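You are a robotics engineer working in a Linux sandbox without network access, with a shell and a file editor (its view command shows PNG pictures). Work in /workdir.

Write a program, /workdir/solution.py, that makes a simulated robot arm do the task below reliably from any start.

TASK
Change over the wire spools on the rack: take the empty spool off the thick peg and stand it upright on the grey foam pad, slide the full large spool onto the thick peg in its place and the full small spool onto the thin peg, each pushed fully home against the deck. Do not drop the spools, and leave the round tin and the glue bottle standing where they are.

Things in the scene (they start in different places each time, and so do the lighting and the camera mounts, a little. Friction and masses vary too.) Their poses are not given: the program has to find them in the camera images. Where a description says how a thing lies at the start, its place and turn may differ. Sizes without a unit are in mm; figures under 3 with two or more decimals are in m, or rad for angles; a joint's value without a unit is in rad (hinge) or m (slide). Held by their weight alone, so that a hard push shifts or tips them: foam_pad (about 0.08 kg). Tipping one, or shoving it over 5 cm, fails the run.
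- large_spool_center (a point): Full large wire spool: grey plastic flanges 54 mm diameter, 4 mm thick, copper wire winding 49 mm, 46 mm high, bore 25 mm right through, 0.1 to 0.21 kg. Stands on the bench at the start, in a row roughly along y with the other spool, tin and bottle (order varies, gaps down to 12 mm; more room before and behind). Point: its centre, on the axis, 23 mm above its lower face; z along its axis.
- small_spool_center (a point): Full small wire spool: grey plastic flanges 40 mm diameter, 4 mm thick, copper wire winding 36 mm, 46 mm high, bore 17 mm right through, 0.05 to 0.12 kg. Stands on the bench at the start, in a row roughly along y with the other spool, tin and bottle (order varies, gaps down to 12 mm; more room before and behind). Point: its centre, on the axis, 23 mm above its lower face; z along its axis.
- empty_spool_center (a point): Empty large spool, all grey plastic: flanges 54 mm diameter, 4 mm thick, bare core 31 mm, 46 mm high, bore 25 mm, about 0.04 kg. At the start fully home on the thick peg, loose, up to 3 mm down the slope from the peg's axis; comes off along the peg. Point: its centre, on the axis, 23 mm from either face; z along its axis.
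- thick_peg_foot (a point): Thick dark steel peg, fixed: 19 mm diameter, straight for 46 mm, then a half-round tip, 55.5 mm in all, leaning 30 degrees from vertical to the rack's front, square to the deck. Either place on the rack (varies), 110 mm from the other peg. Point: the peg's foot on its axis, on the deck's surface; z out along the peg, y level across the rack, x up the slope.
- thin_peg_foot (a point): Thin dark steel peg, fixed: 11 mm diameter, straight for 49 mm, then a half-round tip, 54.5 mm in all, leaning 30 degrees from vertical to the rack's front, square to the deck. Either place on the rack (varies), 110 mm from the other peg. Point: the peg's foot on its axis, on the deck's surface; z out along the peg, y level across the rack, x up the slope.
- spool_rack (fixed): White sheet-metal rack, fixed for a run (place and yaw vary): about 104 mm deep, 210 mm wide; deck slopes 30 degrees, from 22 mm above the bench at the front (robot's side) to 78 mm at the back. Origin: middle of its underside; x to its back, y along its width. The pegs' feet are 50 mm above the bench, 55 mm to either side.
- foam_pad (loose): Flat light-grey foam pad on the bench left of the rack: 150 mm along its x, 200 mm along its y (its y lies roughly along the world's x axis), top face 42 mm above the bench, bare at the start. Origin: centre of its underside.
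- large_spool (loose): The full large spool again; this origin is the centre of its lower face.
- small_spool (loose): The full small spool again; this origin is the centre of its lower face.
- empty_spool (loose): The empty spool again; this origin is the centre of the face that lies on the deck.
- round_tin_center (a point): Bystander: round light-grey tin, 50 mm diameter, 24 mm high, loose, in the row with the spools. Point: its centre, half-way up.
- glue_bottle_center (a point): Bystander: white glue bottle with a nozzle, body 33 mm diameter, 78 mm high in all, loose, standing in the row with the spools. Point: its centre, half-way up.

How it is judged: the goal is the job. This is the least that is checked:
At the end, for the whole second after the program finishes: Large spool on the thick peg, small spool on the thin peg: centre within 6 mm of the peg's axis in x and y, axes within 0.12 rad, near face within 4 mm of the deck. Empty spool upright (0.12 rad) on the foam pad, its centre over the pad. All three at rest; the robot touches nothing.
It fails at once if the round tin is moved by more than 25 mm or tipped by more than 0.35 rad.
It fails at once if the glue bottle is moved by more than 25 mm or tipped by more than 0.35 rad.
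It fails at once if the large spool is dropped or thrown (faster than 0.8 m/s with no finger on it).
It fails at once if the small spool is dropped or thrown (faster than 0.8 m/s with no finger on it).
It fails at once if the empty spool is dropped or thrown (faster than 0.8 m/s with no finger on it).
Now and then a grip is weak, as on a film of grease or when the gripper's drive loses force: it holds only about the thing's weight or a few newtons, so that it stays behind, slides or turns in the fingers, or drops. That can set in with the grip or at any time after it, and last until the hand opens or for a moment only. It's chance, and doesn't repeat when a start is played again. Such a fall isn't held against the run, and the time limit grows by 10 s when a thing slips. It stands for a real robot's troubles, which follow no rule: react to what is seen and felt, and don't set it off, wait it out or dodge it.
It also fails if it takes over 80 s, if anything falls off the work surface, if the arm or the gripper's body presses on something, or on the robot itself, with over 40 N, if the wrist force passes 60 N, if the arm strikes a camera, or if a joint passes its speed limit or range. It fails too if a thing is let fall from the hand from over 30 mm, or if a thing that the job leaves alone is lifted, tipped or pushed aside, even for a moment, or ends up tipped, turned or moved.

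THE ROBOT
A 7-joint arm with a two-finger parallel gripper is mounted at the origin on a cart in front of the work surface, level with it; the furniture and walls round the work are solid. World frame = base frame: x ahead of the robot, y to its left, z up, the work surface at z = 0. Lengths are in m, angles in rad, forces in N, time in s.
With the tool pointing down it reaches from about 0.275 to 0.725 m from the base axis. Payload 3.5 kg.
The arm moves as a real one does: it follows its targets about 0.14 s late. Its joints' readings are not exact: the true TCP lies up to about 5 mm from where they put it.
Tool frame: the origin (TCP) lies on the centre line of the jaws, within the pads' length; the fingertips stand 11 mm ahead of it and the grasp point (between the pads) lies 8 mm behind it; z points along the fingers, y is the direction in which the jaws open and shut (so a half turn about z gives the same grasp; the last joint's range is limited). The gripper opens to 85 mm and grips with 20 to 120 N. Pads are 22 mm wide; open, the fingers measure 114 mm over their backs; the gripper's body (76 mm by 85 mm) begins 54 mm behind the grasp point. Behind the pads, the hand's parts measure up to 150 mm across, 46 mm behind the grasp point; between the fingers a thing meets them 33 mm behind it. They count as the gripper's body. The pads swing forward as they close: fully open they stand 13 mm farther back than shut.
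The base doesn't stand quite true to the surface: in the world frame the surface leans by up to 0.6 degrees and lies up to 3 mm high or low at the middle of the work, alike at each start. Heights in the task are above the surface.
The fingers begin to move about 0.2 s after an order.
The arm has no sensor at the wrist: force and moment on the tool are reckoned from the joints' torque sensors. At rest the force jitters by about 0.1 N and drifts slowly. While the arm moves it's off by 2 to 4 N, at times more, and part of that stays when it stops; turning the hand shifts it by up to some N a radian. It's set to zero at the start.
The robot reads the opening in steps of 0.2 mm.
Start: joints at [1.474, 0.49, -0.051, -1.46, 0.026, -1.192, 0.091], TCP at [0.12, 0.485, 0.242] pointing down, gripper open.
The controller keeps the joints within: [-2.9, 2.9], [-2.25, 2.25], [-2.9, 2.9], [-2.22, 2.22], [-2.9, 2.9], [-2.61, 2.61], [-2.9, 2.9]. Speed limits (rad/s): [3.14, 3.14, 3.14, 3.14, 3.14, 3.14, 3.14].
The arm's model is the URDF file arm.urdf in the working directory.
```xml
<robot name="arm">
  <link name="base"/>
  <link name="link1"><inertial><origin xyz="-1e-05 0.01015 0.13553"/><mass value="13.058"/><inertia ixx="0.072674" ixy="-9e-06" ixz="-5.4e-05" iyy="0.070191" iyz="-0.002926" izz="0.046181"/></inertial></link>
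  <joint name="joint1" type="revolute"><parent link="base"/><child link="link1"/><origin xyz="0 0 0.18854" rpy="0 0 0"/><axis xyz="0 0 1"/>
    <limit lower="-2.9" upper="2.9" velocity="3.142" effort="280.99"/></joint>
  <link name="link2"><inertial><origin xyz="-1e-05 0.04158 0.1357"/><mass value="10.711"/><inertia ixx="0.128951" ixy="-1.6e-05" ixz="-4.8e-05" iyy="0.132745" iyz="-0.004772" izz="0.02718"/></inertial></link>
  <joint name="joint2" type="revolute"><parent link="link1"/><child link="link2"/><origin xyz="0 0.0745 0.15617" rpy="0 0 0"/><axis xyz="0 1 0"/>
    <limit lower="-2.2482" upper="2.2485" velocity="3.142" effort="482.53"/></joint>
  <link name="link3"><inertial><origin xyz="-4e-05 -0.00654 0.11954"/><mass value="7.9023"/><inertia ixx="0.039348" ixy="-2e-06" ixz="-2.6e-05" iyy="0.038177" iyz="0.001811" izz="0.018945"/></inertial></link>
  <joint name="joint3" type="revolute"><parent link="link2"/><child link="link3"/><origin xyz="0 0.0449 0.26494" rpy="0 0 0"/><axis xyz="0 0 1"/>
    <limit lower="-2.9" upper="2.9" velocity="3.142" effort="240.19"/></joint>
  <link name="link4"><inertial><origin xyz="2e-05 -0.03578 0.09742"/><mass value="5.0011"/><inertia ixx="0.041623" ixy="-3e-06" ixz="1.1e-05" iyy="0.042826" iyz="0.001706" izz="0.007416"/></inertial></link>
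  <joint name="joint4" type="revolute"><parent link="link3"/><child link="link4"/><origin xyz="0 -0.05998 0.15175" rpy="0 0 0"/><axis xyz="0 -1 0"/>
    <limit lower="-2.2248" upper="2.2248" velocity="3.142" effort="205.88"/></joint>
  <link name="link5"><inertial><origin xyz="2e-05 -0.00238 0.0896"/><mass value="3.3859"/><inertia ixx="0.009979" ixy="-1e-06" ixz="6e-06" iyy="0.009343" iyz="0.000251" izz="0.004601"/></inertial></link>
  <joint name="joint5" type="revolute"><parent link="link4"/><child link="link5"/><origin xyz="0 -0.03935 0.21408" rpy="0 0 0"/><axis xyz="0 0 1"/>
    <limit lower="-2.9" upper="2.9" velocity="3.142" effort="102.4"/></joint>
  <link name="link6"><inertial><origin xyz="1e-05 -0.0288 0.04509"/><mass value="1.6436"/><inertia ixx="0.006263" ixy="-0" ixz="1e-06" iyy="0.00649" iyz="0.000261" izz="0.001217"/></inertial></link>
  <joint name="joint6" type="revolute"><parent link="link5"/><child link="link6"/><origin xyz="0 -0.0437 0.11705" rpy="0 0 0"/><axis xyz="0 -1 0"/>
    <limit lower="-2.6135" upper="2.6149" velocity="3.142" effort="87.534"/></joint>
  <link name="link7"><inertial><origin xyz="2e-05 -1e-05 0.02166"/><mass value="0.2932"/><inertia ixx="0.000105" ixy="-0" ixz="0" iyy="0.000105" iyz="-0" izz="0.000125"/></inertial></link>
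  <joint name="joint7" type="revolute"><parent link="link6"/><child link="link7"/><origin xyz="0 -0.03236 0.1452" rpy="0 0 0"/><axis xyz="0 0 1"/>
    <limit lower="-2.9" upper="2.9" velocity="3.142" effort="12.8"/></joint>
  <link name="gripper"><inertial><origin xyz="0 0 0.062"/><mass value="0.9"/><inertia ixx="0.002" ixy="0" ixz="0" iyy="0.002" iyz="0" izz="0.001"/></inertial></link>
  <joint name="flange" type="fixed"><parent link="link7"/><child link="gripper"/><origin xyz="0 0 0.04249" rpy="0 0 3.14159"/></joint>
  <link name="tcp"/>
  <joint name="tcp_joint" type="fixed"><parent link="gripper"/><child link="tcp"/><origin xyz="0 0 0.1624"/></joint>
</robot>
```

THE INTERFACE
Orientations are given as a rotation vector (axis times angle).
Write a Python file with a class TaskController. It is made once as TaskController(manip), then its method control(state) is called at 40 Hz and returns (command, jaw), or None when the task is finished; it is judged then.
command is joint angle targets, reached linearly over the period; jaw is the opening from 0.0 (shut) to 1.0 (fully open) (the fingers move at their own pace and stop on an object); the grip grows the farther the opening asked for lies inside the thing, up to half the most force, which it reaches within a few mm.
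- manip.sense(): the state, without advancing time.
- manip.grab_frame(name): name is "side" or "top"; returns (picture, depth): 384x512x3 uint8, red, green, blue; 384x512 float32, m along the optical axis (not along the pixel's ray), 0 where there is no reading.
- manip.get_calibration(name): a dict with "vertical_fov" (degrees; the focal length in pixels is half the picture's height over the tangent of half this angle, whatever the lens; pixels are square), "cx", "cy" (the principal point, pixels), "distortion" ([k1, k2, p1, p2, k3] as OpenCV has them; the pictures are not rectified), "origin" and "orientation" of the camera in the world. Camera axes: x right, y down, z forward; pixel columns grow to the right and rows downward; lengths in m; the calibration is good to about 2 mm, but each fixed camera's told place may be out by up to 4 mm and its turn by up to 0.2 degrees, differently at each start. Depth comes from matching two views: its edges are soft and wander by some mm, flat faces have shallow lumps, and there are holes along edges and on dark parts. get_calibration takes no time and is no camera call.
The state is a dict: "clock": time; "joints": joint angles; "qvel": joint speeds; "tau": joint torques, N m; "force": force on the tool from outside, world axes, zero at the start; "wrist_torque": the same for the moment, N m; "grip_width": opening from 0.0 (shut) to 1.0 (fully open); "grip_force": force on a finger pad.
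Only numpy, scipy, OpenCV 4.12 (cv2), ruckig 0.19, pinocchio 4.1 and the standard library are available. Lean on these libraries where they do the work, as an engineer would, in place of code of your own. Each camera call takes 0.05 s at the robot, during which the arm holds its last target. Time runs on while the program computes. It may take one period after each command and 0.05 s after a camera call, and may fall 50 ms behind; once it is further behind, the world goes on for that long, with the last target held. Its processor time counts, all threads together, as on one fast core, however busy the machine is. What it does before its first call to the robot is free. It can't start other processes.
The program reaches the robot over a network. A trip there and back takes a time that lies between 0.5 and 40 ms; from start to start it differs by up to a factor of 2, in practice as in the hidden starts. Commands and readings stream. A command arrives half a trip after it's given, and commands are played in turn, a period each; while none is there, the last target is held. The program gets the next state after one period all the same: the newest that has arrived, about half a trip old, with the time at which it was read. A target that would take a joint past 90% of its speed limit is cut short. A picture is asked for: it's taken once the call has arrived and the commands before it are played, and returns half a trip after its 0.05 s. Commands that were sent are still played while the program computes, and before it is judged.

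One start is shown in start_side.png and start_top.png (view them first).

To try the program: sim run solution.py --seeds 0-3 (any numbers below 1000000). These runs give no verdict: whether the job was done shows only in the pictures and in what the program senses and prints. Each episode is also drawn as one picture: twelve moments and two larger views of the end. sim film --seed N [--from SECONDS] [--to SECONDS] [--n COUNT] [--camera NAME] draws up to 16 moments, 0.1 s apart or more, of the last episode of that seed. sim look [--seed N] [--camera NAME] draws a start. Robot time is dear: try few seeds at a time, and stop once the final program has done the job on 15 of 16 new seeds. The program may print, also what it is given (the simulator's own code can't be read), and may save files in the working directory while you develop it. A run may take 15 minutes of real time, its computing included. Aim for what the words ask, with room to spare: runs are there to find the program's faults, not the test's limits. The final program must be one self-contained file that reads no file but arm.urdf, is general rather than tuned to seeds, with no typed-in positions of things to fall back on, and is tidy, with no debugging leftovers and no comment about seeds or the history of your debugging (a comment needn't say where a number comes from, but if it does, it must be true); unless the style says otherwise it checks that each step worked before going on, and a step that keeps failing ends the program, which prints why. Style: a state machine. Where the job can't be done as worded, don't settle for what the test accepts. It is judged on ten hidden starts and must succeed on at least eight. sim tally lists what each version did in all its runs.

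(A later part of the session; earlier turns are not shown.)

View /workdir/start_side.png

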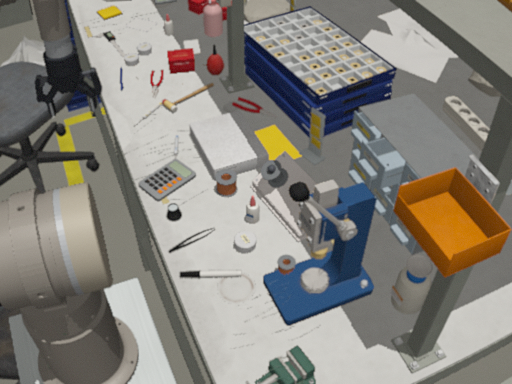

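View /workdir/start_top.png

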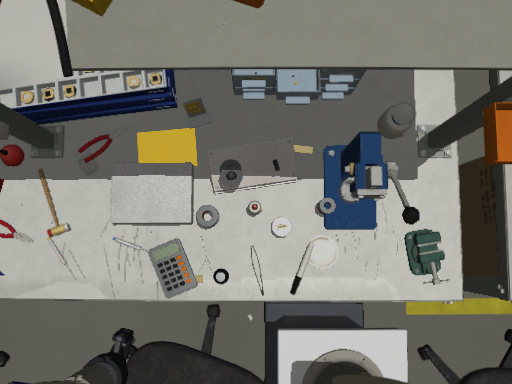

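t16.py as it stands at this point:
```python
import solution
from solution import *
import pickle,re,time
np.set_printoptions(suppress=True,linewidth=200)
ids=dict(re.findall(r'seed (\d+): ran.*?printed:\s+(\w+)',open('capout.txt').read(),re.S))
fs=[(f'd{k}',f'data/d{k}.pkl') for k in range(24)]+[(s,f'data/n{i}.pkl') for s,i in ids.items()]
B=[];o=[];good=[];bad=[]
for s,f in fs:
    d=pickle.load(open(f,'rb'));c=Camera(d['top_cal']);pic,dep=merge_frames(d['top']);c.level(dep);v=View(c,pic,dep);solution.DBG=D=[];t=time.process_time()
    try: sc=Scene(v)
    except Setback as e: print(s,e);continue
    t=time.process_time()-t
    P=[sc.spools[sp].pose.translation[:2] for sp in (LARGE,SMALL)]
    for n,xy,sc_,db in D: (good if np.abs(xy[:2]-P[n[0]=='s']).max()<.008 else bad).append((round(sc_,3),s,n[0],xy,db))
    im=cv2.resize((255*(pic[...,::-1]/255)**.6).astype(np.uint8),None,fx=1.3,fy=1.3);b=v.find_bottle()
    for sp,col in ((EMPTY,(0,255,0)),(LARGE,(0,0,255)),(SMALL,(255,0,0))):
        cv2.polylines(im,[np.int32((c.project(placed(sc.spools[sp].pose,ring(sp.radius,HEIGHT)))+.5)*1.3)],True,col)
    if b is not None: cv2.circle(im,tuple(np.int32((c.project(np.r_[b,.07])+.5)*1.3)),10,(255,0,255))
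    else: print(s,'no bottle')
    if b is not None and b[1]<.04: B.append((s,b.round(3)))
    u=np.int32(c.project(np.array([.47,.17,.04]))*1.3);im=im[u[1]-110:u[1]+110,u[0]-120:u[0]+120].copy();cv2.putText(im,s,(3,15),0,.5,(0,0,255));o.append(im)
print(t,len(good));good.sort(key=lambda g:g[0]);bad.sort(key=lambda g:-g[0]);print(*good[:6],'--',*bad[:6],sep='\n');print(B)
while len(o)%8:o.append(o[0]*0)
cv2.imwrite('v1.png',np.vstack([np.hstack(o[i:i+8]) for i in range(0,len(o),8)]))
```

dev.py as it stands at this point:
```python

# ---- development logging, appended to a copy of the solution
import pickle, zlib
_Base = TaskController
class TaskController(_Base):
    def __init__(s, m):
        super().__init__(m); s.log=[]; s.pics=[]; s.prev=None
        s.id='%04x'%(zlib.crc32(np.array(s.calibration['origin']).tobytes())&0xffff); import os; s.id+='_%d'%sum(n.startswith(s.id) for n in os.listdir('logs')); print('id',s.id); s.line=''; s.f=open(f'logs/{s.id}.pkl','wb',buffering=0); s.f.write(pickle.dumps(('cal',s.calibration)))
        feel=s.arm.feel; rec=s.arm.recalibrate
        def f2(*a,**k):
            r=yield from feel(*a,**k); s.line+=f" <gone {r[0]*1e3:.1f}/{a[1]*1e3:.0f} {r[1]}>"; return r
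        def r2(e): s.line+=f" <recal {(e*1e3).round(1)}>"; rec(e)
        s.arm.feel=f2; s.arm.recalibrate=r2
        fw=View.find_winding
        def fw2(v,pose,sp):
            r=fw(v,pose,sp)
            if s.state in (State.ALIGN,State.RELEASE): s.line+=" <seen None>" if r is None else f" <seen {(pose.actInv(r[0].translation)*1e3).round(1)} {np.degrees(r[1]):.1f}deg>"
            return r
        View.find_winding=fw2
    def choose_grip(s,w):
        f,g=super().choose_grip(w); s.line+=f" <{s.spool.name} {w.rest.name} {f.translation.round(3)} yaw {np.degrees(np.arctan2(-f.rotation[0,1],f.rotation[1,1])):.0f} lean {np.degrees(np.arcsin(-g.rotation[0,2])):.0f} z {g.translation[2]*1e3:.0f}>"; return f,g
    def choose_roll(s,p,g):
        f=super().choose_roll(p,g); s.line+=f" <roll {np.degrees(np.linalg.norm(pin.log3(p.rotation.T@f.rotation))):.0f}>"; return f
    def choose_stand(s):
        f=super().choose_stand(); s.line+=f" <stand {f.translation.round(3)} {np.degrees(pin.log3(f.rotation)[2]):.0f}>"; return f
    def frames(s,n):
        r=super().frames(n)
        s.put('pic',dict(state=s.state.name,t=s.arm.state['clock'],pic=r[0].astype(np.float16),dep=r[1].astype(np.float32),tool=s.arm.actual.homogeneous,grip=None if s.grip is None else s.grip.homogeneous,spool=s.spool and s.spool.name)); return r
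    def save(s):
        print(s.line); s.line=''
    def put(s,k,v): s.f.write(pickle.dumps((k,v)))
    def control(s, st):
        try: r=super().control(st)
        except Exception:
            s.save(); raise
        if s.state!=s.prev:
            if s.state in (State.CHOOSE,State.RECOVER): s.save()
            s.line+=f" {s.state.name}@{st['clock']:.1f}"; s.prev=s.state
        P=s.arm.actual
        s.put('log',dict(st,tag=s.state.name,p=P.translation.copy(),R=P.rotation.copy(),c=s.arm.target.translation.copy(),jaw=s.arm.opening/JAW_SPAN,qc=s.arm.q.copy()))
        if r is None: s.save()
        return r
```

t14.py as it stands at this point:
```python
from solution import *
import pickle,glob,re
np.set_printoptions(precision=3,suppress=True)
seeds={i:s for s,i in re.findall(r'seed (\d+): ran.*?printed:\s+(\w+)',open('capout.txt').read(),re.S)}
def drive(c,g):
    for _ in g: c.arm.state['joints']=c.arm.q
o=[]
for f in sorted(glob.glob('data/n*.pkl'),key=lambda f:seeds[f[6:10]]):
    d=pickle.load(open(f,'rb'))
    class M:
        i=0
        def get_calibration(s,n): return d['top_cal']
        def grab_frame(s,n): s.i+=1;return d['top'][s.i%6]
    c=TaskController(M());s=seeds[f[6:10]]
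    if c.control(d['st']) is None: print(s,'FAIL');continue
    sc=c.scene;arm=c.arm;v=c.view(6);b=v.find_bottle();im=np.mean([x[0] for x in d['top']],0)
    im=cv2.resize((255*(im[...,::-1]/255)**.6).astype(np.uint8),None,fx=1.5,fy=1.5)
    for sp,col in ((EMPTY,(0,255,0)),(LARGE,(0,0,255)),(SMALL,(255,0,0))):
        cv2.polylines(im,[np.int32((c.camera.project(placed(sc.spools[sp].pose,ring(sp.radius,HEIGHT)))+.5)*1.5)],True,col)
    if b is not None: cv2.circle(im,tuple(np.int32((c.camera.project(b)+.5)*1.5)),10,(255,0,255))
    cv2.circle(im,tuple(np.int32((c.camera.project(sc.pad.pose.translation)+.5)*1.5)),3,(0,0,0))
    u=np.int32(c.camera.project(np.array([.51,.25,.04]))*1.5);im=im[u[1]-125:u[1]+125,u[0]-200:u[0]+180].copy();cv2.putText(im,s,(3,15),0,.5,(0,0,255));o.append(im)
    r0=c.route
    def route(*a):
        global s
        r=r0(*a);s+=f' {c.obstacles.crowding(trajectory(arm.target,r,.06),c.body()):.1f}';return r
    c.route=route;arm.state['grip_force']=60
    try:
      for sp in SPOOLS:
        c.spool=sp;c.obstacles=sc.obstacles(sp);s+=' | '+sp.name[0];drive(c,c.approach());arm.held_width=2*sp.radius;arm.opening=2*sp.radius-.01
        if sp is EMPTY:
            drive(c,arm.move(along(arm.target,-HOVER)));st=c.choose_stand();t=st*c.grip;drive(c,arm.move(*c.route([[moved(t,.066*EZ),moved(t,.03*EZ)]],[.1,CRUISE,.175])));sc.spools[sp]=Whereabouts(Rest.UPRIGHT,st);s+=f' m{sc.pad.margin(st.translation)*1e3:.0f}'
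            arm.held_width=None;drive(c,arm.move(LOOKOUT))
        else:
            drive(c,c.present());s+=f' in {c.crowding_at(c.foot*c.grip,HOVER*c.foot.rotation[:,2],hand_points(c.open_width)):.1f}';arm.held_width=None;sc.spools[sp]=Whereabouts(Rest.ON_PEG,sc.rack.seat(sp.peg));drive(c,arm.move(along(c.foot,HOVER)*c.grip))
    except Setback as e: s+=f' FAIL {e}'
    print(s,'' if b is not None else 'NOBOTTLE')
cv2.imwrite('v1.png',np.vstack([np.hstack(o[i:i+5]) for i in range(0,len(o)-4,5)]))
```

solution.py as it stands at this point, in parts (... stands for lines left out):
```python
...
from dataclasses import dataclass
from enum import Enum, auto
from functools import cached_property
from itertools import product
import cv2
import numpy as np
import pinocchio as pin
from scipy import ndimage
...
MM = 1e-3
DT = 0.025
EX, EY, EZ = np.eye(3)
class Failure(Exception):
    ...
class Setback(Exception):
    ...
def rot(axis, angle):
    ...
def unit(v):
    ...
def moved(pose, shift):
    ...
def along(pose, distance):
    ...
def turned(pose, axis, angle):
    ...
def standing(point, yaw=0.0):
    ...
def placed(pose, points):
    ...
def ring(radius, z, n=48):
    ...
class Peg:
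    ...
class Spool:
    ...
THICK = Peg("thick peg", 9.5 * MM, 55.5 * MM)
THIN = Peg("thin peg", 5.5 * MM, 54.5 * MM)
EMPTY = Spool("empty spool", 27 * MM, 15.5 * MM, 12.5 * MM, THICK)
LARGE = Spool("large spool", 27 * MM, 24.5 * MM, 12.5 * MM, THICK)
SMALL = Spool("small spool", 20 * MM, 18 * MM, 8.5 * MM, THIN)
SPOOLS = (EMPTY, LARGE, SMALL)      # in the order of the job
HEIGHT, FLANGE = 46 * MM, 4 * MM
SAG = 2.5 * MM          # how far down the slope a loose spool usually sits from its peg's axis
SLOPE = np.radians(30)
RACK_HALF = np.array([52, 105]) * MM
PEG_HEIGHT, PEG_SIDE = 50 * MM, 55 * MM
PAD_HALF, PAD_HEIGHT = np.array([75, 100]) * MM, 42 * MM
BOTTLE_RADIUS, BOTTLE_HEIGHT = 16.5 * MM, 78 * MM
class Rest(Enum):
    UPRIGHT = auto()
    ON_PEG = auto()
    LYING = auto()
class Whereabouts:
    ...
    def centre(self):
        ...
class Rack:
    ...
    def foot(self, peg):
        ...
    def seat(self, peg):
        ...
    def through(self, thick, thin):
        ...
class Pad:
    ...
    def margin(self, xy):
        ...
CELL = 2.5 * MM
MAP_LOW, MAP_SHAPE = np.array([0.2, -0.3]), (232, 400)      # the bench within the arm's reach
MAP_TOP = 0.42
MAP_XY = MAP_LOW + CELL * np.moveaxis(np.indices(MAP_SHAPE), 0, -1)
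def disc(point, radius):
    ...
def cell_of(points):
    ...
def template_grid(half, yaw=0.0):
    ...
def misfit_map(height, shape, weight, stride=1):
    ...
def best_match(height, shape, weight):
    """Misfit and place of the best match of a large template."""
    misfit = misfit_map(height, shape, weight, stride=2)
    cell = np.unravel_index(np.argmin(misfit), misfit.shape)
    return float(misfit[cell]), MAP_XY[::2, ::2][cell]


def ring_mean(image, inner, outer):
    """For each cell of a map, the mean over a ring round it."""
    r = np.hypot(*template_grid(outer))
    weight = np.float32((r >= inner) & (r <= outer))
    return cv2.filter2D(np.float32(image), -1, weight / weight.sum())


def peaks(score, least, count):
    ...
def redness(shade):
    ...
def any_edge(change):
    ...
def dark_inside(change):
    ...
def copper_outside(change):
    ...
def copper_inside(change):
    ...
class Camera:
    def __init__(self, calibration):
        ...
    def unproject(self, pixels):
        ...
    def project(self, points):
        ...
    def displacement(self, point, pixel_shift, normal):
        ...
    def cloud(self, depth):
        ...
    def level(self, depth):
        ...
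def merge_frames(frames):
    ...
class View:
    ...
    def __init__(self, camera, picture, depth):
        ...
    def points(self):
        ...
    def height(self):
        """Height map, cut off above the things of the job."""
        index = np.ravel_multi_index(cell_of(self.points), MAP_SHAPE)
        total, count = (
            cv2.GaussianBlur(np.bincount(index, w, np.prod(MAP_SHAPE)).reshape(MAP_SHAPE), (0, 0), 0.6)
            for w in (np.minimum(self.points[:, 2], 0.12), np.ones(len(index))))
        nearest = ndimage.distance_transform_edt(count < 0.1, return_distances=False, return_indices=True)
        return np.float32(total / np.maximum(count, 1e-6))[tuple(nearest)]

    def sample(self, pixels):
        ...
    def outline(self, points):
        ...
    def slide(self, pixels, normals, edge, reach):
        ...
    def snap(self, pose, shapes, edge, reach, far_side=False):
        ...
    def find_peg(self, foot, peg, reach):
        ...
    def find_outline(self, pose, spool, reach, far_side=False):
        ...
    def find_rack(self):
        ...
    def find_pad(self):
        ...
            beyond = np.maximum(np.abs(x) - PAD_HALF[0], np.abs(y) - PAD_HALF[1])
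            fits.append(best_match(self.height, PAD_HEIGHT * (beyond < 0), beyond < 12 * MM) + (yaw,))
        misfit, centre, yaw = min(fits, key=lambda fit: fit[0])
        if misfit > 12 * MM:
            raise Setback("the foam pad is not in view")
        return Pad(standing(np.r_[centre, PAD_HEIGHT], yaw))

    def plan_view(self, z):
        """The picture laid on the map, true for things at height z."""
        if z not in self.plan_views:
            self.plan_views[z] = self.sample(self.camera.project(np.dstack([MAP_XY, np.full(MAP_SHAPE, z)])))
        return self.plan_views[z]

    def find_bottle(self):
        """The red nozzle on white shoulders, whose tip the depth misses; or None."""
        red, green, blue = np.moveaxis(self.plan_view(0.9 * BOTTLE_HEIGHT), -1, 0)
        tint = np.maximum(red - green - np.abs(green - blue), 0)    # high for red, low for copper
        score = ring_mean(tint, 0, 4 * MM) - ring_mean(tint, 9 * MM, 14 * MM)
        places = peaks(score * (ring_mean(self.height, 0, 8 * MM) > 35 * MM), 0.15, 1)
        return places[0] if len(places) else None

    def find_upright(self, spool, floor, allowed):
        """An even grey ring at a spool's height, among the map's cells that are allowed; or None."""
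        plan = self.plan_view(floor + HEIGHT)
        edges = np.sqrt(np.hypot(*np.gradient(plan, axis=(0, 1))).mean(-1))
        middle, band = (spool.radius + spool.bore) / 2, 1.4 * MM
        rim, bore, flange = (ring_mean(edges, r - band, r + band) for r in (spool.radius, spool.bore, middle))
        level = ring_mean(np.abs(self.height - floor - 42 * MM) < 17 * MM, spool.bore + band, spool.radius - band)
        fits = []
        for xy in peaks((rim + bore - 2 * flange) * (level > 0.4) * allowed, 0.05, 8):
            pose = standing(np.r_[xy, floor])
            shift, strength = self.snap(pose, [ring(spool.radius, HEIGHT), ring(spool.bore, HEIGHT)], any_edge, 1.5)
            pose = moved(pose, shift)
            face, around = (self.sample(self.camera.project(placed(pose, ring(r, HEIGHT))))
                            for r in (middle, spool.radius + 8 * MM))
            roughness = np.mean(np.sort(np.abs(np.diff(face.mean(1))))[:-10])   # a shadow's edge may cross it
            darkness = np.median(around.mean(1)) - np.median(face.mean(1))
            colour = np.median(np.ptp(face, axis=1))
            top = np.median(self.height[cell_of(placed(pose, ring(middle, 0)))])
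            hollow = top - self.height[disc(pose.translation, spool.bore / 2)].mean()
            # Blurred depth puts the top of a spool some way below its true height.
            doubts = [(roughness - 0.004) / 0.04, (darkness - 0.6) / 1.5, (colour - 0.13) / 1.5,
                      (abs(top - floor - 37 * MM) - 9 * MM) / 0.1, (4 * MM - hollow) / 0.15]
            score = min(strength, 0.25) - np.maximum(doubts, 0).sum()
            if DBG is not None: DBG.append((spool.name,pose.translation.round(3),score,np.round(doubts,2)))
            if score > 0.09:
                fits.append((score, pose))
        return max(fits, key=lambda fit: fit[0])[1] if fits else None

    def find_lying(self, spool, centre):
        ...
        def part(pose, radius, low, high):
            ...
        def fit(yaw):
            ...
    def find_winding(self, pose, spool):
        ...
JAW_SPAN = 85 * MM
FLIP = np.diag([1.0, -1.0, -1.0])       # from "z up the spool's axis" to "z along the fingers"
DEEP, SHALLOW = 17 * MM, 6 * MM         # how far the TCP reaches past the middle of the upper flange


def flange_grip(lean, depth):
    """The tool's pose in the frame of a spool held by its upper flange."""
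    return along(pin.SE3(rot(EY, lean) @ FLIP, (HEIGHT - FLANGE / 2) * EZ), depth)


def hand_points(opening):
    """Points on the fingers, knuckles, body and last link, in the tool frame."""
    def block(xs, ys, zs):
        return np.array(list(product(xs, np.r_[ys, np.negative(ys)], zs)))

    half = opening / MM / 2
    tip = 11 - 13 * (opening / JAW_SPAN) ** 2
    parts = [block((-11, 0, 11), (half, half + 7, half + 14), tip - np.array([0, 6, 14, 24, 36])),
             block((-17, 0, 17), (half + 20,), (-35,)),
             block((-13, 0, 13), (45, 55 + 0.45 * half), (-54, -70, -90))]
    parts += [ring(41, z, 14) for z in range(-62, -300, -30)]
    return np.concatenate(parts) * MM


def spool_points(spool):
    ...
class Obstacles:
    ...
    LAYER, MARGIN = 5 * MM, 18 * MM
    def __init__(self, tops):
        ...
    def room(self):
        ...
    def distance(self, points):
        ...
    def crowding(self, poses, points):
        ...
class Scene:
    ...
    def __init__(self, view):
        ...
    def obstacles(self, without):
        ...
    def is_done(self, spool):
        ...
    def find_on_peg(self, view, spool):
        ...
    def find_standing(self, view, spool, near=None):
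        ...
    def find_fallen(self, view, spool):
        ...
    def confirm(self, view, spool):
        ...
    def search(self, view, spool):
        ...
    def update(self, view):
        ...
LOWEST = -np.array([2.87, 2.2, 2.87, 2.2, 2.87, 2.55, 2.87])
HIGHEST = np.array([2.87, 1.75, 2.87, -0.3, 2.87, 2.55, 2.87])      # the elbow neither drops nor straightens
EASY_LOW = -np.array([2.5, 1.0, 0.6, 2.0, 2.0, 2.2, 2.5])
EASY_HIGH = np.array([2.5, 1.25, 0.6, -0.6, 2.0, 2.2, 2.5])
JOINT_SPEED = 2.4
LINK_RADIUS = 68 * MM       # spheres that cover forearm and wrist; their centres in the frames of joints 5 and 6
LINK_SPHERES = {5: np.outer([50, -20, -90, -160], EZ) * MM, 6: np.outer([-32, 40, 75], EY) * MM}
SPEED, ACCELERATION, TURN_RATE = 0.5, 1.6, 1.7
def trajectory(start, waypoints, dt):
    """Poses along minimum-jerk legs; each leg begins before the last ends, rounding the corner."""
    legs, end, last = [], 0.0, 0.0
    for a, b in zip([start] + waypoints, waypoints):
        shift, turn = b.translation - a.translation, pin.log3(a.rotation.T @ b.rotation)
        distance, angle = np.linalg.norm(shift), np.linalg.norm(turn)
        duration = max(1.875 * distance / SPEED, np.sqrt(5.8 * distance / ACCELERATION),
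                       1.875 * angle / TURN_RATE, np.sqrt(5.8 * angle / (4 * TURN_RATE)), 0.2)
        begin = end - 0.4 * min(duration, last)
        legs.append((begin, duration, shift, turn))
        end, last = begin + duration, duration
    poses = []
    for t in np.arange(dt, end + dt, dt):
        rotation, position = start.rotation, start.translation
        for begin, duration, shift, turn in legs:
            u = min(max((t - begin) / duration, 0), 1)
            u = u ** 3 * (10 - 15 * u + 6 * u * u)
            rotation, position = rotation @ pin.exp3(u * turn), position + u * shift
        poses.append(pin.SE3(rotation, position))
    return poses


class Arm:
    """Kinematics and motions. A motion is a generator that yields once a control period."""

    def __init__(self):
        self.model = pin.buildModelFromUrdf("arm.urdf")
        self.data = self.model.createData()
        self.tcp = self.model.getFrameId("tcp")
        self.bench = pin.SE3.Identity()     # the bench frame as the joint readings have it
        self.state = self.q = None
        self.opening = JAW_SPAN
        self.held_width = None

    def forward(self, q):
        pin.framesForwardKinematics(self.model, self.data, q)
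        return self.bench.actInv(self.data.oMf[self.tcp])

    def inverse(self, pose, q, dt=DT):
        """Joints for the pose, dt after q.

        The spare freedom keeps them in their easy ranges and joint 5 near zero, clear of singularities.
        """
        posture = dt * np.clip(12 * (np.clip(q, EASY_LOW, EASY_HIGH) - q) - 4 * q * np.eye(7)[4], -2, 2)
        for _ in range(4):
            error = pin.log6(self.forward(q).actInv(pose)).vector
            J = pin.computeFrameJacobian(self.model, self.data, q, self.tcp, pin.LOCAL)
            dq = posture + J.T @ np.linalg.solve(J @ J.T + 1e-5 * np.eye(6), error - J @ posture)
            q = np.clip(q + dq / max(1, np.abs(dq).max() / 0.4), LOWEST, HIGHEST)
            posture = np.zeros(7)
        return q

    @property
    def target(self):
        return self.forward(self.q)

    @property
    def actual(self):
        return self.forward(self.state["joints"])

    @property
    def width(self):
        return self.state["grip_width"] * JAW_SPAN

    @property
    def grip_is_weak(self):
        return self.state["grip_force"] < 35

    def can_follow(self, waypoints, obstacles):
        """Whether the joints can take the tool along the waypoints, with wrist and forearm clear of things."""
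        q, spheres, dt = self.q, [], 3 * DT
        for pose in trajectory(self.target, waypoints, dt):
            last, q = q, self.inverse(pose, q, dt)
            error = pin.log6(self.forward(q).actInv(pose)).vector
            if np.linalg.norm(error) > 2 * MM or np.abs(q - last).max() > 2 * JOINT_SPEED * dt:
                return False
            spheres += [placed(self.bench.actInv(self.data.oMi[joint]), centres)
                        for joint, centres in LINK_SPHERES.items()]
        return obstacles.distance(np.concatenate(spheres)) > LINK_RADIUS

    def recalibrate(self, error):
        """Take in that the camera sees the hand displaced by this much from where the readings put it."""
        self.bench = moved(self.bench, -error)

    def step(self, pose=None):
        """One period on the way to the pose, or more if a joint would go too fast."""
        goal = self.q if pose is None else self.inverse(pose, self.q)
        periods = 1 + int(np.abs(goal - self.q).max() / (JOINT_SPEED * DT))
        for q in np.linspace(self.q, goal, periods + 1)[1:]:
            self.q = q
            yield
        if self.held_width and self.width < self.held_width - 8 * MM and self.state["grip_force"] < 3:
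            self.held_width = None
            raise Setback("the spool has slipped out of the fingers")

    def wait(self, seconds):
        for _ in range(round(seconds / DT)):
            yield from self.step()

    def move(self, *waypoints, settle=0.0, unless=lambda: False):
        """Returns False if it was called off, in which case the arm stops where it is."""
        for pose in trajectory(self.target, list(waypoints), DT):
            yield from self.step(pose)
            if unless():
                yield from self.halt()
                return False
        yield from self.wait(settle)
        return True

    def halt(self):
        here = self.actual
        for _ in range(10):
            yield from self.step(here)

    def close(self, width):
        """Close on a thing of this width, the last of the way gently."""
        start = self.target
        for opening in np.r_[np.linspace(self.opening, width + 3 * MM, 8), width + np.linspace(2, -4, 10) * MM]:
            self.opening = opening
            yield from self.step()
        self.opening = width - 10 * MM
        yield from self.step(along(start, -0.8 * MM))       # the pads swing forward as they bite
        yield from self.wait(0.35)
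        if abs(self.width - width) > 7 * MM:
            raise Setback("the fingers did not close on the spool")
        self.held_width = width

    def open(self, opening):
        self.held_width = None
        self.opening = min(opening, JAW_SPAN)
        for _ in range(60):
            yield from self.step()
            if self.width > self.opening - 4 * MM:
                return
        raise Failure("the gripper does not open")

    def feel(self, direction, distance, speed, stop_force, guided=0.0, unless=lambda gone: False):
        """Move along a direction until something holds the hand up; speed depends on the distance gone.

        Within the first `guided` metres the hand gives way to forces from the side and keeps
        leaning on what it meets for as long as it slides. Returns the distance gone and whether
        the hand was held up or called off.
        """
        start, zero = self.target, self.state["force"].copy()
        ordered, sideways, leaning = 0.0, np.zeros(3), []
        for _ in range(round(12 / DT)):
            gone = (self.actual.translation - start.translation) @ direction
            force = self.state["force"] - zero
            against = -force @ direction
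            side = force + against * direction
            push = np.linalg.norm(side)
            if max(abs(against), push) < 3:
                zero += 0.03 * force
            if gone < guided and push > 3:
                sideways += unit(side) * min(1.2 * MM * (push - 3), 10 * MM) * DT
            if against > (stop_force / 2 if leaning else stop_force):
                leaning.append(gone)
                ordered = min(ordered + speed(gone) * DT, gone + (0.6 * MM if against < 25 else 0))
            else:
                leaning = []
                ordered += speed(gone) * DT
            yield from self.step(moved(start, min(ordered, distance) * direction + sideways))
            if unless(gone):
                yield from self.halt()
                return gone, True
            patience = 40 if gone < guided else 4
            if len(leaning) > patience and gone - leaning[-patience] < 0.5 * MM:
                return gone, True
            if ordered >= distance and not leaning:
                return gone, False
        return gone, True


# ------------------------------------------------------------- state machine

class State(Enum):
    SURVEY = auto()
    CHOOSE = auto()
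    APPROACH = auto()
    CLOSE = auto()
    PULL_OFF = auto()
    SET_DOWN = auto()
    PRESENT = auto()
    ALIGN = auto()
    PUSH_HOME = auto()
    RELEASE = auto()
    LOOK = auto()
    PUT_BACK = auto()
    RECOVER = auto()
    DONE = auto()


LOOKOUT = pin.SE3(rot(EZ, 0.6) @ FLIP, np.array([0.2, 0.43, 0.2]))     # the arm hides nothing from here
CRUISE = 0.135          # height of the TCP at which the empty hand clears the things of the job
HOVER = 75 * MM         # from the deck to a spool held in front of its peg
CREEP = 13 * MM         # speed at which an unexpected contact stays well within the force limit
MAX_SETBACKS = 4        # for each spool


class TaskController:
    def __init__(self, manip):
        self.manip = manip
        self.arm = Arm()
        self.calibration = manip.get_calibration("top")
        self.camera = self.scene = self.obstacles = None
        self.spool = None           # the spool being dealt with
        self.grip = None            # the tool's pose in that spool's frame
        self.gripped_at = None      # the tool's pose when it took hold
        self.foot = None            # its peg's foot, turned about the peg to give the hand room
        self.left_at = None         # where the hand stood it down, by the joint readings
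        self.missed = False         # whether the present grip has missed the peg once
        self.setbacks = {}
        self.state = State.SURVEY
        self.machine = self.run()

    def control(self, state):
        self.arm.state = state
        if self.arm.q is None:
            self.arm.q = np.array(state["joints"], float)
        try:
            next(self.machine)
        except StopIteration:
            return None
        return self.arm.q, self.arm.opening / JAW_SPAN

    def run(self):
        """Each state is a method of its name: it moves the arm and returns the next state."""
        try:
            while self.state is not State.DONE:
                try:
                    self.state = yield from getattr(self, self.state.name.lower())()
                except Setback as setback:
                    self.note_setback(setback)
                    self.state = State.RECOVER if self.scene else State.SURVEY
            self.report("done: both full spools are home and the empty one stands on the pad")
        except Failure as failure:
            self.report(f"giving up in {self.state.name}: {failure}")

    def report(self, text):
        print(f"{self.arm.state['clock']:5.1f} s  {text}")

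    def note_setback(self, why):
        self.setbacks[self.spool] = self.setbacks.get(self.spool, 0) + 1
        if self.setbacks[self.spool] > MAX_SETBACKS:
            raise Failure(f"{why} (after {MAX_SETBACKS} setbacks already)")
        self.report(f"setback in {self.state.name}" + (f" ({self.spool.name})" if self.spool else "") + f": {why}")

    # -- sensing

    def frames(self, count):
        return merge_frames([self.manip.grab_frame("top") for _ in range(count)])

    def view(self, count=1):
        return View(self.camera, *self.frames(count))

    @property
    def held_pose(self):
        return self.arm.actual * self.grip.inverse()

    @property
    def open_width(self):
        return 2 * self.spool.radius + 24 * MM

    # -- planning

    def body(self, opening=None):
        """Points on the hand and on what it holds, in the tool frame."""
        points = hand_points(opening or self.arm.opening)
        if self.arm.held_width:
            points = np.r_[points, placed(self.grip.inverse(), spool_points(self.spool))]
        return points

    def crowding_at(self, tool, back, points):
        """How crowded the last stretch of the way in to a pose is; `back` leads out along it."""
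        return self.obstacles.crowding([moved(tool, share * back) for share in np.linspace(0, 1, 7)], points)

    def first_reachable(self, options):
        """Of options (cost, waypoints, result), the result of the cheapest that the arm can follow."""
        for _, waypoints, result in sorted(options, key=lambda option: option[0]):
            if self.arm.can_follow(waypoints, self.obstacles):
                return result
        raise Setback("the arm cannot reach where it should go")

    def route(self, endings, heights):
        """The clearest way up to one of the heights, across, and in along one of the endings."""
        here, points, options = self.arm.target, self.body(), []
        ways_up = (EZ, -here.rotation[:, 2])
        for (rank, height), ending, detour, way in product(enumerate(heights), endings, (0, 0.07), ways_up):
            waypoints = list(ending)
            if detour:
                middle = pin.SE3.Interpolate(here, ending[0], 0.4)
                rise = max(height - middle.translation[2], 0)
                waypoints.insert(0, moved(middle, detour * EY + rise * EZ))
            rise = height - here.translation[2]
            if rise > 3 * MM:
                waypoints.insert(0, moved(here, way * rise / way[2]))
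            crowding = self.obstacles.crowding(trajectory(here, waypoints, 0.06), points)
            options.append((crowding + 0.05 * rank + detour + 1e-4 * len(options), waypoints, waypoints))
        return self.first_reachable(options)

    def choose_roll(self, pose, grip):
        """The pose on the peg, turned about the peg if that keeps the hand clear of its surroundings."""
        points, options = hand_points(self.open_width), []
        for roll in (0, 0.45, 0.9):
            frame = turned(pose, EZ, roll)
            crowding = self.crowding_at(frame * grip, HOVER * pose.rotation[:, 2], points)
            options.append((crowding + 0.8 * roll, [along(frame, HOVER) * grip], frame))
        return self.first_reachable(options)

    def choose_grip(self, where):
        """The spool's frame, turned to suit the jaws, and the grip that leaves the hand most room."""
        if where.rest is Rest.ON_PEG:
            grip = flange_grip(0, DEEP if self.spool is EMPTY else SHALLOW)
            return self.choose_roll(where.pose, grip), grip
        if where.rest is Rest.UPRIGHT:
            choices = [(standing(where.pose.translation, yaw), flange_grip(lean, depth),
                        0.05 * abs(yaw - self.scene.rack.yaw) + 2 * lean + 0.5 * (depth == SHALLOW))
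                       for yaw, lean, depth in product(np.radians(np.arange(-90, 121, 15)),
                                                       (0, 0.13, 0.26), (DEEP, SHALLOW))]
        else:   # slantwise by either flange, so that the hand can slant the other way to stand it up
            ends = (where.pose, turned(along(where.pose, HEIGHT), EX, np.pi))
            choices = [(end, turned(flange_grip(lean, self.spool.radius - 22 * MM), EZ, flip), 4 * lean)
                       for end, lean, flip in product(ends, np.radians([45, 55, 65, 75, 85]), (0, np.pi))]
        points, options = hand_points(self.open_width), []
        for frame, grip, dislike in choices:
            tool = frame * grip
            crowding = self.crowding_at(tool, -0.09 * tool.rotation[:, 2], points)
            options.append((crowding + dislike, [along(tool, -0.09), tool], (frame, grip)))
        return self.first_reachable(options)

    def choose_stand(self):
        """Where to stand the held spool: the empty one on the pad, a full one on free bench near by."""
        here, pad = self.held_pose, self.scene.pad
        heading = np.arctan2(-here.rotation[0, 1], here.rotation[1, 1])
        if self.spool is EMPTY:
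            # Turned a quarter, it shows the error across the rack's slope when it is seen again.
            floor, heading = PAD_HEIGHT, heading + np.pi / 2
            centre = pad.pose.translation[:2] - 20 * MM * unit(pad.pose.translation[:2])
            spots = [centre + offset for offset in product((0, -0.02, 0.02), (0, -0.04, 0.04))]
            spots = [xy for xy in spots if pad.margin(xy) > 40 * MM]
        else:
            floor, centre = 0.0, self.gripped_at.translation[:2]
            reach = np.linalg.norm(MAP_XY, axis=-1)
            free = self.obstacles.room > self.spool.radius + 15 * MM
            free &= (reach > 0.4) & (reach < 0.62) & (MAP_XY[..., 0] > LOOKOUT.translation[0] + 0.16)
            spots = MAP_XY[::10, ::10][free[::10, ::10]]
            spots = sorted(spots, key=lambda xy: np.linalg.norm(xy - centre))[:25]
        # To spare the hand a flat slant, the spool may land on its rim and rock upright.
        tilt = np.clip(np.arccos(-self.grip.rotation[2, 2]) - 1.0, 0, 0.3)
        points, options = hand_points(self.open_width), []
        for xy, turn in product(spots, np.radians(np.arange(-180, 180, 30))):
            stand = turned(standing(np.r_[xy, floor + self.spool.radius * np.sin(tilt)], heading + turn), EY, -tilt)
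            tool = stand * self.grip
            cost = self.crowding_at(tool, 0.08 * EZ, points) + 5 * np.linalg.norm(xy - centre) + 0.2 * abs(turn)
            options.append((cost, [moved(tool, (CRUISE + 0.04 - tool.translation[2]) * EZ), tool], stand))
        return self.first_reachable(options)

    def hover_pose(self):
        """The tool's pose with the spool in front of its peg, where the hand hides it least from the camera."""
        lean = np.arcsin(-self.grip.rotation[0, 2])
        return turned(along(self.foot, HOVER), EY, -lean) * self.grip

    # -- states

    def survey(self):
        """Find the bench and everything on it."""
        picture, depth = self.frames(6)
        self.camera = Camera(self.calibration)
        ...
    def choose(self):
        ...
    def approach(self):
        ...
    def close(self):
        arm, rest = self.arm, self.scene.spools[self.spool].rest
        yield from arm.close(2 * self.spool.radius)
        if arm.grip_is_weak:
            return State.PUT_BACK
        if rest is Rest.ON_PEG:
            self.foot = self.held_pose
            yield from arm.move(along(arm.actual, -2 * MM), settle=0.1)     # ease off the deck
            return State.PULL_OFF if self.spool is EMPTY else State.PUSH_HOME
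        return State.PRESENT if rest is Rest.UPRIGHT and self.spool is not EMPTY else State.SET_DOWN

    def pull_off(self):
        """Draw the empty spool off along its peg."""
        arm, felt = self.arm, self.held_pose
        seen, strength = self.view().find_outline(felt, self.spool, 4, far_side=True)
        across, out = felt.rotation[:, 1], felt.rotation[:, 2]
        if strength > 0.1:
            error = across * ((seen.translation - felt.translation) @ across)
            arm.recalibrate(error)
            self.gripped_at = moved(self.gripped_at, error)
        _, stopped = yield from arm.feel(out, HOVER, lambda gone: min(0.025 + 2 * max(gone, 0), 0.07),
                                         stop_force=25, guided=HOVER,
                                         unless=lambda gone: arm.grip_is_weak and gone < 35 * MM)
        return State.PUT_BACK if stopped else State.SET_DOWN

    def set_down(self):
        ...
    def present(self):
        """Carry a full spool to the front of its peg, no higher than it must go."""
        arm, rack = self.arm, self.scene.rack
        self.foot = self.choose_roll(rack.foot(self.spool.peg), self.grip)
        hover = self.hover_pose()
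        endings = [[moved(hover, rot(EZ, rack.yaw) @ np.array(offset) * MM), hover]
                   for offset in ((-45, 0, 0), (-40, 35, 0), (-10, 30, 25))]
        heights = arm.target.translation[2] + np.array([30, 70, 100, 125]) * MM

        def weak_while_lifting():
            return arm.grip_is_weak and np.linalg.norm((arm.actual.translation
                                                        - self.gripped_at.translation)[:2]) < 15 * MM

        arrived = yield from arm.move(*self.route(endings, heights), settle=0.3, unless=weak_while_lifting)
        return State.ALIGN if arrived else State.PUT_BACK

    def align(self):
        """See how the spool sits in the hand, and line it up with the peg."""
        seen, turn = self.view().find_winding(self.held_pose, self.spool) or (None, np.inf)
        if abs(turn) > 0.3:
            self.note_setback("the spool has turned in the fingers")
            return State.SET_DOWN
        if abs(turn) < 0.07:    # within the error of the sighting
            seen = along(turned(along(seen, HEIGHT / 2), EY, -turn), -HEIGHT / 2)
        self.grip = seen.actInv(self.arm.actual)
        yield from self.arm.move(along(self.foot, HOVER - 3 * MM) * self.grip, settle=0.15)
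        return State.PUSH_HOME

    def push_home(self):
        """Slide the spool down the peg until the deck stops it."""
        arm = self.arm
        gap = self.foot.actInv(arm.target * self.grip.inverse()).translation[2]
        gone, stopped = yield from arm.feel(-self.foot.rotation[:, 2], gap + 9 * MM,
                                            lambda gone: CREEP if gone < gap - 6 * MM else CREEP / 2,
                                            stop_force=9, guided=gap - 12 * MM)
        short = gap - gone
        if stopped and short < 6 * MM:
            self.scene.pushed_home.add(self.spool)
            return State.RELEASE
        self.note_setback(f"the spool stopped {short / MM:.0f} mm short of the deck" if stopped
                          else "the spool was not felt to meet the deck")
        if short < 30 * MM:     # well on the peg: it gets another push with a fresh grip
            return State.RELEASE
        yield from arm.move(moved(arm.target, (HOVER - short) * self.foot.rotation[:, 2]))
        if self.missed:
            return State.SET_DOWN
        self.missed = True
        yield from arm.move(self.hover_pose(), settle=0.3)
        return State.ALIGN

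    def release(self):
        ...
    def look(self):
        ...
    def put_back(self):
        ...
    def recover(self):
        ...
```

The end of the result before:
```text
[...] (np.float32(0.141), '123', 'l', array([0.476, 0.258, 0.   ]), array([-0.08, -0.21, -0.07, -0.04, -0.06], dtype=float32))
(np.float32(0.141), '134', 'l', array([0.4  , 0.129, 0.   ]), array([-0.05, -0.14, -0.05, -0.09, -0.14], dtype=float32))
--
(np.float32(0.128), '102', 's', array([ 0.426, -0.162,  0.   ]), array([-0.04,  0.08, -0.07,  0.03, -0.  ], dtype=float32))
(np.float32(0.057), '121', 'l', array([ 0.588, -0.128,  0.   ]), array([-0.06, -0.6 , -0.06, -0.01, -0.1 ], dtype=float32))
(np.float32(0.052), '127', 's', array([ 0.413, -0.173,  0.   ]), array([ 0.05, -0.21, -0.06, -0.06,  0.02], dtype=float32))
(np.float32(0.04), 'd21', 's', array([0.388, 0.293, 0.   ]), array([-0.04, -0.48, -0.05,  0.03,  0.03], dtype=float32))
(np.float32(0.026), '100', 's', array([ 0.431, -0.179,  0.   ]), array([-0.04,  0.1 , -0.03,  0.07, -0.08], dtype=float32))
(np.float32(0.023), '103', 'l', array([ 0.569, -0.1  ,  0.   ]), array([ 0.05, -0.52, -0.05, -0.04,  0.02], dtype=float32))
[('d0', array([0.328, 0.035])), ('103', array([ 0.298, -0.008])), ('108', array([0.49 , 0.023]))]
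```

```bash
cd /workdir; python3 - <<'E'
s=open('solution.py').read()
def rep(a,b):
    global s
    assert s.count(a)==1,(s.count(a),a)
    s=s.replace(a,b)
rep("top = np.median(self.height[cell_of(placed(pose, ring(middle, 0)))])","top = np.percentile(self.height[cell_of(placed(pose, ring(middle, 0)))], 75)")
rep("disc(pose.translation, spool.bore / 2)].mean()","disc(pose.translation, spool.bore)].min()")
rep("(abs(top - floor - 37 * MM) - 9 * MM) / 0.1, (4 * MM - hollow) / 0.15]","(abs(top - floor - 39 * MM) - 10 * MM) / 0.15, (6 * MM - hollow) / 0.15]")
rep("(darkness - 0.6) / 1.5","(darkness - 0.58) / 1.0")
rep("(level > 0.4)","(level > 0.25)")
rep("* allowed, 0.05, 8)","* allowed, 0.05, 12)")
rep("if score > 0.09","if score > 0.085")
open('solution.py','w').write(s)
E
python3 t16.py | sed 's/np.float32//; s/array//g; s/, dtype=float32//'
```

```text
111 the small spool is not in view
116 the large spool is not in view
1.7374480200000164 124
((0.129), '121', 's', ([0.414, 0.202, 0.   ]), ([-0.06, -0.16, -0.07, -0.02, -0.06]))
((0.132), '135', 's', ([0.417, 0.328, 0.   ]), ([-0.07, -0.2 , -0.01, -0.05, -0.06]))
((0.141), '123', 'l', ([0.476, 0.258, 0.   ]), ([-0.08, -0.29, -0.07, -0.04, -0.16]))
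((0.141), '134', 'l', ([0.4  , 0.129, 0.   ]), ([-0.05, -0.19, -0.05, -0.07, -0.17]))
((0.142), '135', 'l', ([0.469, 0.155, 0.   ]), ([-0.08, -0.12, -0.01, -0.05, -0.17]))
((0.143), '121', 'l', ([0.388, 0.273, 0.   ]), ([-0.08, -0.17, -0.07, -0.06, -0.17]))
--
((0.097), '102', 's', ([ 0.426, -0.162,  0.   ]), ([-0.04,  0.14, -0.07, -0.06, -0.14]))
((0.088), 'd2', 's', ([0.435, 0.052, 0.   ]), ([-0.  , -0.95, -0.05,  0.03,  0.04]))
((0.076), 'd7', 'l', ([0.442, 0.078, 0.   ]), ([ 0.06, -0.61, -0.06, -0.  , -0.02]))
((0.075), '117', 's', ([ 0.642, -0.06 , -0.   ]), ([-0.02, -1.03, -0.05, -0.  , -0.14]))
((0.074), '127', 's', ([ 0.413, -0.173,  0.   ]), ([ 0.05, -0.3 , -0.06, -0.05, -0.15]))
((0.071), 'd5', 'l', ([ 0.588, -0.121,  0.   ]), ([-0.09, -0.86, -0.07, -0.  , -0.17]))
[('d0', ([0.328, 0.035])), ('103', ([ 0.298, -0.008])), ('108', ([0.49 , 0.023]))]
```

```bash
cd /workdir; sed -i "s/except Setback as e: print(s,e);/except Setback as e: print(s,e,*sorted([x for x in D if x[0] in str(e)],key=lambda x:-x[2])[:3],sep='\\\\n');/" t16.py; sed 's/^fs=.*/fs=[(s,f"data\/n{ids[s]}.pkl") for s in ("111","116")]/' t16.py > t17.py; python3 t17.py 2>&1| sed 's/np.float32//; s/array//g; s/, dtype=float32//' | head -8
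```

```text
111
the small spool is not in view
('small spool', ([0.418, 0.152, 0.   ]), (-0.010674417), ([-0.04,  0.26, -0.05, -0.03, -0.05]))
('small spool', ([0.432, 0.151, 0.   ]), (-0.1662108), ([ 0.25, -0.57,  0.01, -0.02, -0.07]))
('small spool', ([ 0.557, -0.109,  0.   ]), (-0.17534426), ([ 0.19, -0.47,  0.03,  0.03, -0.2 ]))
116
the large spool is not in view
('large spool', ([ 0.441, -0.019,  0.   ]), (0.06285435), ([-0.07, -1.01, -0.06,  0.17, -0.28]))
```

```bash
cd /workdir; python3 - <<'E'
s=open('solution.py').read()
def rep(a,b):
    global s
    assert s.count(a)==1,(s.count(a),a)
    s=s.replace(a,b)
rep('''    def plan_view(self, z):
        """The picture laid on the map, true for things at height z."""
        if z not in self.plan_views:
            self.plan_views[z] = self.sample(self.camera.project(np.dstack([MAP_XY, np.full(MAP_SHAPE, z)])))
        return self.plan_views[z]
''','''    def plan_view(self, z):
        """The picture, and the height of what each pixel shows, laid on the map so as to be true at height z."""
        if z not in self.plan_views:
            pixels = np.float32(self.camera.project(np.dstack([MAP_XY, np.full(MAP_SHAPE, z)])))
            depth = fill(self.depth, self.depth > 0)
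            heights = np.float32(placed(self.camera.pose, self.camera.rays * depth[..., None])[..., 2])
            self.plan_views[z] = self.sample(pixels), cv2.remap(heights, pixels, None, cv2.INTER_NEAREST)
        return self.plan_views[z]
''')
rep('''        nearest = ndimage.distance_transform_edt(count < 0.1, return_distances=False, return_indices=True)
        return np.float32(total / np.maximum(count, 1e-6))[tuple(nearest)]
''','''        return fill(np.float32(total / np.maximum(count, 1e-6)), count > 0.1)
''')
rep('''def ring_mean(''','''def fill(image, known):
    """The image with its holes filled from the nearest known values."""
    return image[tuple(ndimage.distance_transform_edt(~known, return_distances=False, return_indices=True))]


def ring_mean(''')
rep("        red, green, blue = np.moveaxis(self.plan_view(0.9 * BOTTLE_HEIGHT), -1, 0)\n","        plan, heights = self.plan_view(0.9 * BOTTLE_HEIGHT)\n        red, green, blue = np.moveaxis(plan, -1, 0)\n")
rep("ring_mean(self.height, 0, 8 * MM) > 35","ring_mean(heights, 0, 8 * MM) > 35")
rep("        plan = self.plan_view(floor + HEIGHT)","        plan, heights = self.plan_view(floor + HEIGHT)")
rep("np.abs(self.height - floor - 42 * MM)","np.abs(heights - floor - 42 * MM)")
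rep('''            top = np.percentile(self.height[cell_of(placed(pose, ring(middle, 0)))], 75)
            hollow = top - self.height[disc(''','''            top = np.percentile(heights[cell_of(placed(pose, ring(middle, 0)))], 65)
            hollow = top - heights[disc(''')
rep("(darkness - 0.58) / 1.0","(darkness - 0.85) / 1.0")
open('solution.py','w').write(s)
E
python3 t16.py | sed 's/np.float32//; s/array//g; s/, dtype=float32//'
```

```text
1.8850914240000094 128
((0.129), '121', 's', ([0.414, 0.202, 0.   ]), ([-0.06, -0.43, -0.07, -0.03, -0.09]))
((0.132), '135', 's', ([0.417, 0.328, 0.   ]), ([-0.07, -0.47, -0.01, -0.05, -0.07]))
((0.141), '123', 'l', ([0.476, 0.258, 0.   ]), ([-0.08, -0.56, -0.07, -0.05, -0.17]))
((0.141), '134', 'l', ([0.4  , 0.129, 0.   ]), ([-0.05, -0.46, -0.05, -0.06, -0.17]))
((0.142), '135', 'l', ([0.469, 0.155, 0.   ]), ([-0.08, -0.39, -0.01, -0.05, -0.18]))
((0.143), '121', 'l', ([0.388, 0.273, 0.   ]), ([-0.08, -0.44, -0.07, -0.06, -0.18]))
--
((0.097), 'd2', 's', ([0.435, 0.052, 0.   ]), ([-0.  , -1.22, -0.05,  0.03,  0.03]))
((0.071), 'd3', 'l', ([0.47 , 0.071, 0.   ]), ([ 0.02, -0.82, -0.05,  0.03, -0.03]))
((0.066), '120', 'l', ([0.483, 0.002, 0.   ]), ([ 0.03, -1.67, -0.06, -0.04, -0.08]))
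((0.063), '103', 's', ([0.716, 0.047, 0.   ]), ([-0.02, -0.85, -0.06, -0.01, -0.15]))
((0.061), '131', 'l', ([0.407, 0.164, 0.   ]), ([ 0.  , -0.67, -0.04,  0.01, -0.06]))
((0.056), '133', 'l', ([ 0.628, -0.002,  0.   ]), ([-0.02, -0.88, -0.02, -0.04, -0.17]))
[('d0', ([0.328, 0.035])), ('103', ([ 0.298, -0.008])), ('108', ([0.49 , 0.023])), ('111', ([0.3  , 0.038]))]
```

```bash
cd /workdir; python3 - <<'E'
s=open('solution.py').read()
def rep(a,b):
    global s
    assert s.count(a)==1,(s.count(a),a)
    s=s.replace(a,b)
rep("DBG=None\n","")
a=s.index("            if DBG is not None");s=s[:a]+s[s.index("\n",a)+1:]
rep('''def hand_points(''','''def lean_of(grip):
    """The angle between the fingers and the spool's axis."""
    return np.arccos(np.clip(-grip.rotation[2, 2], -1, 1))


def hand_points(''')
a=s.index("    def choose_roll(");b=s.index("    def choose_stand(")
s=s[:a]+'''    def rolls(self, pose, grip):
        """A pose on a peg, turned about the peg in several ways, each with its cost."""
        points = hand_points(self.open_width)
        for roll in (0, 0.45, 0.9):
            frame = turned(pose, EZ, roll)
            yield self.crowding_at(frame * grip, HOVER * pose.rotation[:, 2], points) + 0.8 * roll, frame

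    def grips_on_peg(self, pose):
        for lean in (0, 0.22, MAX_PEG_LEAN):
            grip = flange_grip(lean, DEEP if self.spool is EMPTY else SHALLOW)
            for cost, frame in self.rolls(pose, grip):
                yield cost + 3 * lean, frame, grip

    def grips_upright(self, pose):
        """Grips from above. The hand may lean to clear what stands by the spool or by its peg."""
        rack = self.scene.rack
        slight = product((0, 0.13, 0.26, MAX_PEG_LEAN), (DEEP, SHALLOW))
        for lean, depth in [*slight, (0.6, SHALLOW), (0.8, SHALLOW)]:
            grip = flange_grip(lean, depth)
            cost = 2 * lean + 0.5 * (depth == SHALLOW)
            if self.spool is not EMPTY:     # a steep lean takes a second grip before the peg
                rolls = self.rolls(rack.foot(self.spool.peg), grip)
                cost += min(roll_cost for roll_cost, _ in rolls) if lean <= MAX_PEG_LEAN else 5
            for yaw in np.radians(np.arange(-90, 181, 15)):
                yield cost + 0.05 * abs(yaw - rack.yaw), standing(pose.translation, yaw), grip

    def grips_lying(self, pose):
        """Slantwise by either flange, so that the hand can slant the other way to stand the spool up."""
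        ends = (pose, turned(along(pose, HEIGHT), EX, np.pi))
        for end, lean, flip in product(ends, np.radians([45, 55, 65, 75, 85]), (0, np.pi)):
            yield 4 * lean, end, turned(flange_grip(lean, self.spool.radius - 22 * MM), EZ, flip)

    def choose_grip(self, where):
        """The spool's frame, turned to suit the jaws, and the grip that leaves the hand most room."""
        grips = {Rest.ON_PEG: self.grips_on_peg, Rest.UPRIGHT: self.grips_upright, Rest.LYING: self.grips_lying}
        points, options = hand_points(self.open_width), []
        for cost, frame, grip in grips[where.rest](where.pose):
            tool = frame * grip
            cost += self.crowding_at(tool, -0.09 * tool.rotation[:, 2], points)
            options.append((cost, [along(tool, -0.09), tool], (frame, grip)))
        return self.first_reachable(options)

    def choose_sighting(self):
        """The tool's pose for showing the spool to the camera: slanting like the peg, before it or beside it."""
        ahead = turned(along(self.foot, HOVER), EY, -lean_of(self.grip)) * self.grip
        across, points = rot(EZ, self.scene.rack.yaw)[:, 1], self.body()
        return min((moved(ahead, step * PEG_SIDE * across) for step in (0, 1, -1, 2, -2)),
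                   key=lambda tool: self.obstacles.crowding([tool], points)
                   + 10 * np.linalg.norm(tool.translation - ahead.translation))

'''+s[b:]
a=s.index("    def hover_pose(");b=s.index("    # -- states")
s=s[:a]+s[b:]
rep("np.clip(np.arccos(-self.grip.rotation[2, 2]) - 1.0, 0, 0.3)","np.clip(lean_of(self.grip) - 1.0, 0, 0.3)")
rep('''        self.foot = self.choose_roll(rack.foot(self.spool.peg), self.grip)
        hover = self.hover_pose()
        endings = [[moved(hover, rot(EZ, rack.yaw) @ np.array(offset) * MM), hover]
''','''        self.foot = self.first_reachable([(cost, [along(foot, HOVER) * self.grip], foot)
                                          for cost, foot in self.rolls(rack.foot(self.spool.peg), self.grip)])
        self.sighting = self.choose_sighting()
        endings = [[moved(self.sighting, rot(EZ, rack.yaw) @ np.array(offset) * MM), self.sighting]
''')
rep("arm.move(self.hover_pose(), settle=0.3)","arm.move(self.sighting, settle=0.3)")
rep("        self.left_at = None         # where","        self.sighting = None        # the tool's pose for showing it to the camera\n        self.left_at = None         # where")
rep("MAX_SETBACKS = 4 ","MAX_PEG_LEAN = 0.44     # of the fingers against the axis of a spool on its peg\nMAX_SETBACKS = 4 ")
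rep('''        return State.PRESENT if rest is Rest.UPRIGHT and self.spool is not EMPTY else State.SET_DOWN
''','''        if self.spool is EMPTY or lean_of(self.grip) > MAX_PEG_LEAN + 0.01:
            return State.SET_DOWN
        return State.PRESENT
''')
rep("        if strength > 0.1:\n            error = across","        if strength > 0.1 and lean_of(self.grip) < 0.1:     # a leaning hand hides the spool\n            error = across")
rep('''        seen, turn = self.view().find_winding(self.held_pose, self.spool) or (None, np.inf)
''','''        felt = self.held_pose
        seen, turn = self.view().find_winding(felt, self.spool) or (None, np.inf)
''')
rep('''        self.grip = seen.actInv(self.arm.actual)
''','''        jaws = felt.rotation[:, 1]
        self.arm.recalibrate(jaws * ((seen.translation - felt.translation) @ jaws))
        self.grip = seen.actInv(self.arm.actual)
''')
open('solution.py','w').write(s)
s=open('dev.py').read()
a=s.index("    def choose_roll");b=s.index("    def choose_stand")
s=s[:a]+'''    def choose_sighting(s):
        f=super().choose_sighting(); p=s.scene.rack.foot(s.spool.peg); s.line+=f" <roll {np.degrees(np.linalg.norm(pin.log3(p.rotation.T@s.foot.rotation))):.0f} side {p.actInv((f*s.grip.inverse()).translation)[1]*1e3:.0f}>"; return f
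'''+s[b:]
s=s.replace("np.arcsin(-g.rotation[0,2])","lean_of(g)")
open('dev.py','w').write(s)
s=open('t14.py').read()
s=s.replace("drive(c,c.approach());","drive(c,c.approach());s+=f' [y{np.degrees(np.arctan2(-c.gripped_at.rotation[0,1],c.gripped_at.rotation[1,1]))%360-180:.0f} l{np.degrees(lean_of(c.grip)):.0f}]';")
s=s.replace("drive(c,arm.move(along(arm.target,-HOVER)))","drive(c,arm.move(moved(arm.target,HOVER*sc.rack.foot(THICK).rotation[:,2])))")
s=s.replace("        else:\n            drive(c,c.present())","        elif lean_of(c.grip)>.45: st=c.choose_stand();t=st*c.grip;drive(c,arm.move(*c.route([[moved(t,.09*EZ),moved(t,.03*EZ)]],[.1,CRUISE,.175])));s+=f' regrip {st.translation}';arm.held_width=None;drive(c,arm.move(LOOKOUT));sc.spools[sp]=Whereabouts(Rest.ON_PEG,sc.rack.seat(sp.peg))\n        else:\n            drive(c,c.present())")
s=s.replace("    print(s,'' if","    if re.search(r'FAIL| l[1-9]| [1-9]\\d*\\.\\d',s): print(s,'' if").replace("c.camera.project(b)","c.camera.project(np.r_[b,.07])")
open('t14.py','w').write(s)
E
python3 t14.py
```

```text
Traceback (most recent call last):
  File "/workdir/t14.py", line 32, in <module>
    drive(c,arm.move(moved(arm.target,HOVER*sc.rack.foot(THICK).rotation[:,2])));st=c.choose_stand();t=st*c.grip;drive(c,arm.move(*c.route([[moved(t,.066*EZ),moved(t,.03*EZ)]],[.1,CRUISE,.175])));sc.spools[sp]=Whereabouts(Rest.UPRIGHT,st);s+=f' m{sc.pad.margin(st.translation)*1e3:.0f}'
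                                                                                                                                                                                                                                                       ~~~~~~~~~~~~~^^^^^^^^^^^^^^^^
  File "/workdir/solution.py", line 150, in margin
    return np.min(PAD_HALF - np.abs((xy - self.pose.translation[:2]) @ self.pose.rotation[:2, :2]), -1)
                                     ~~~^~~~~~~~~~~~~~~~~~~~~~~~~~~
ValueError: operands could not be broadcast together with shapes (3,) (2,)
```

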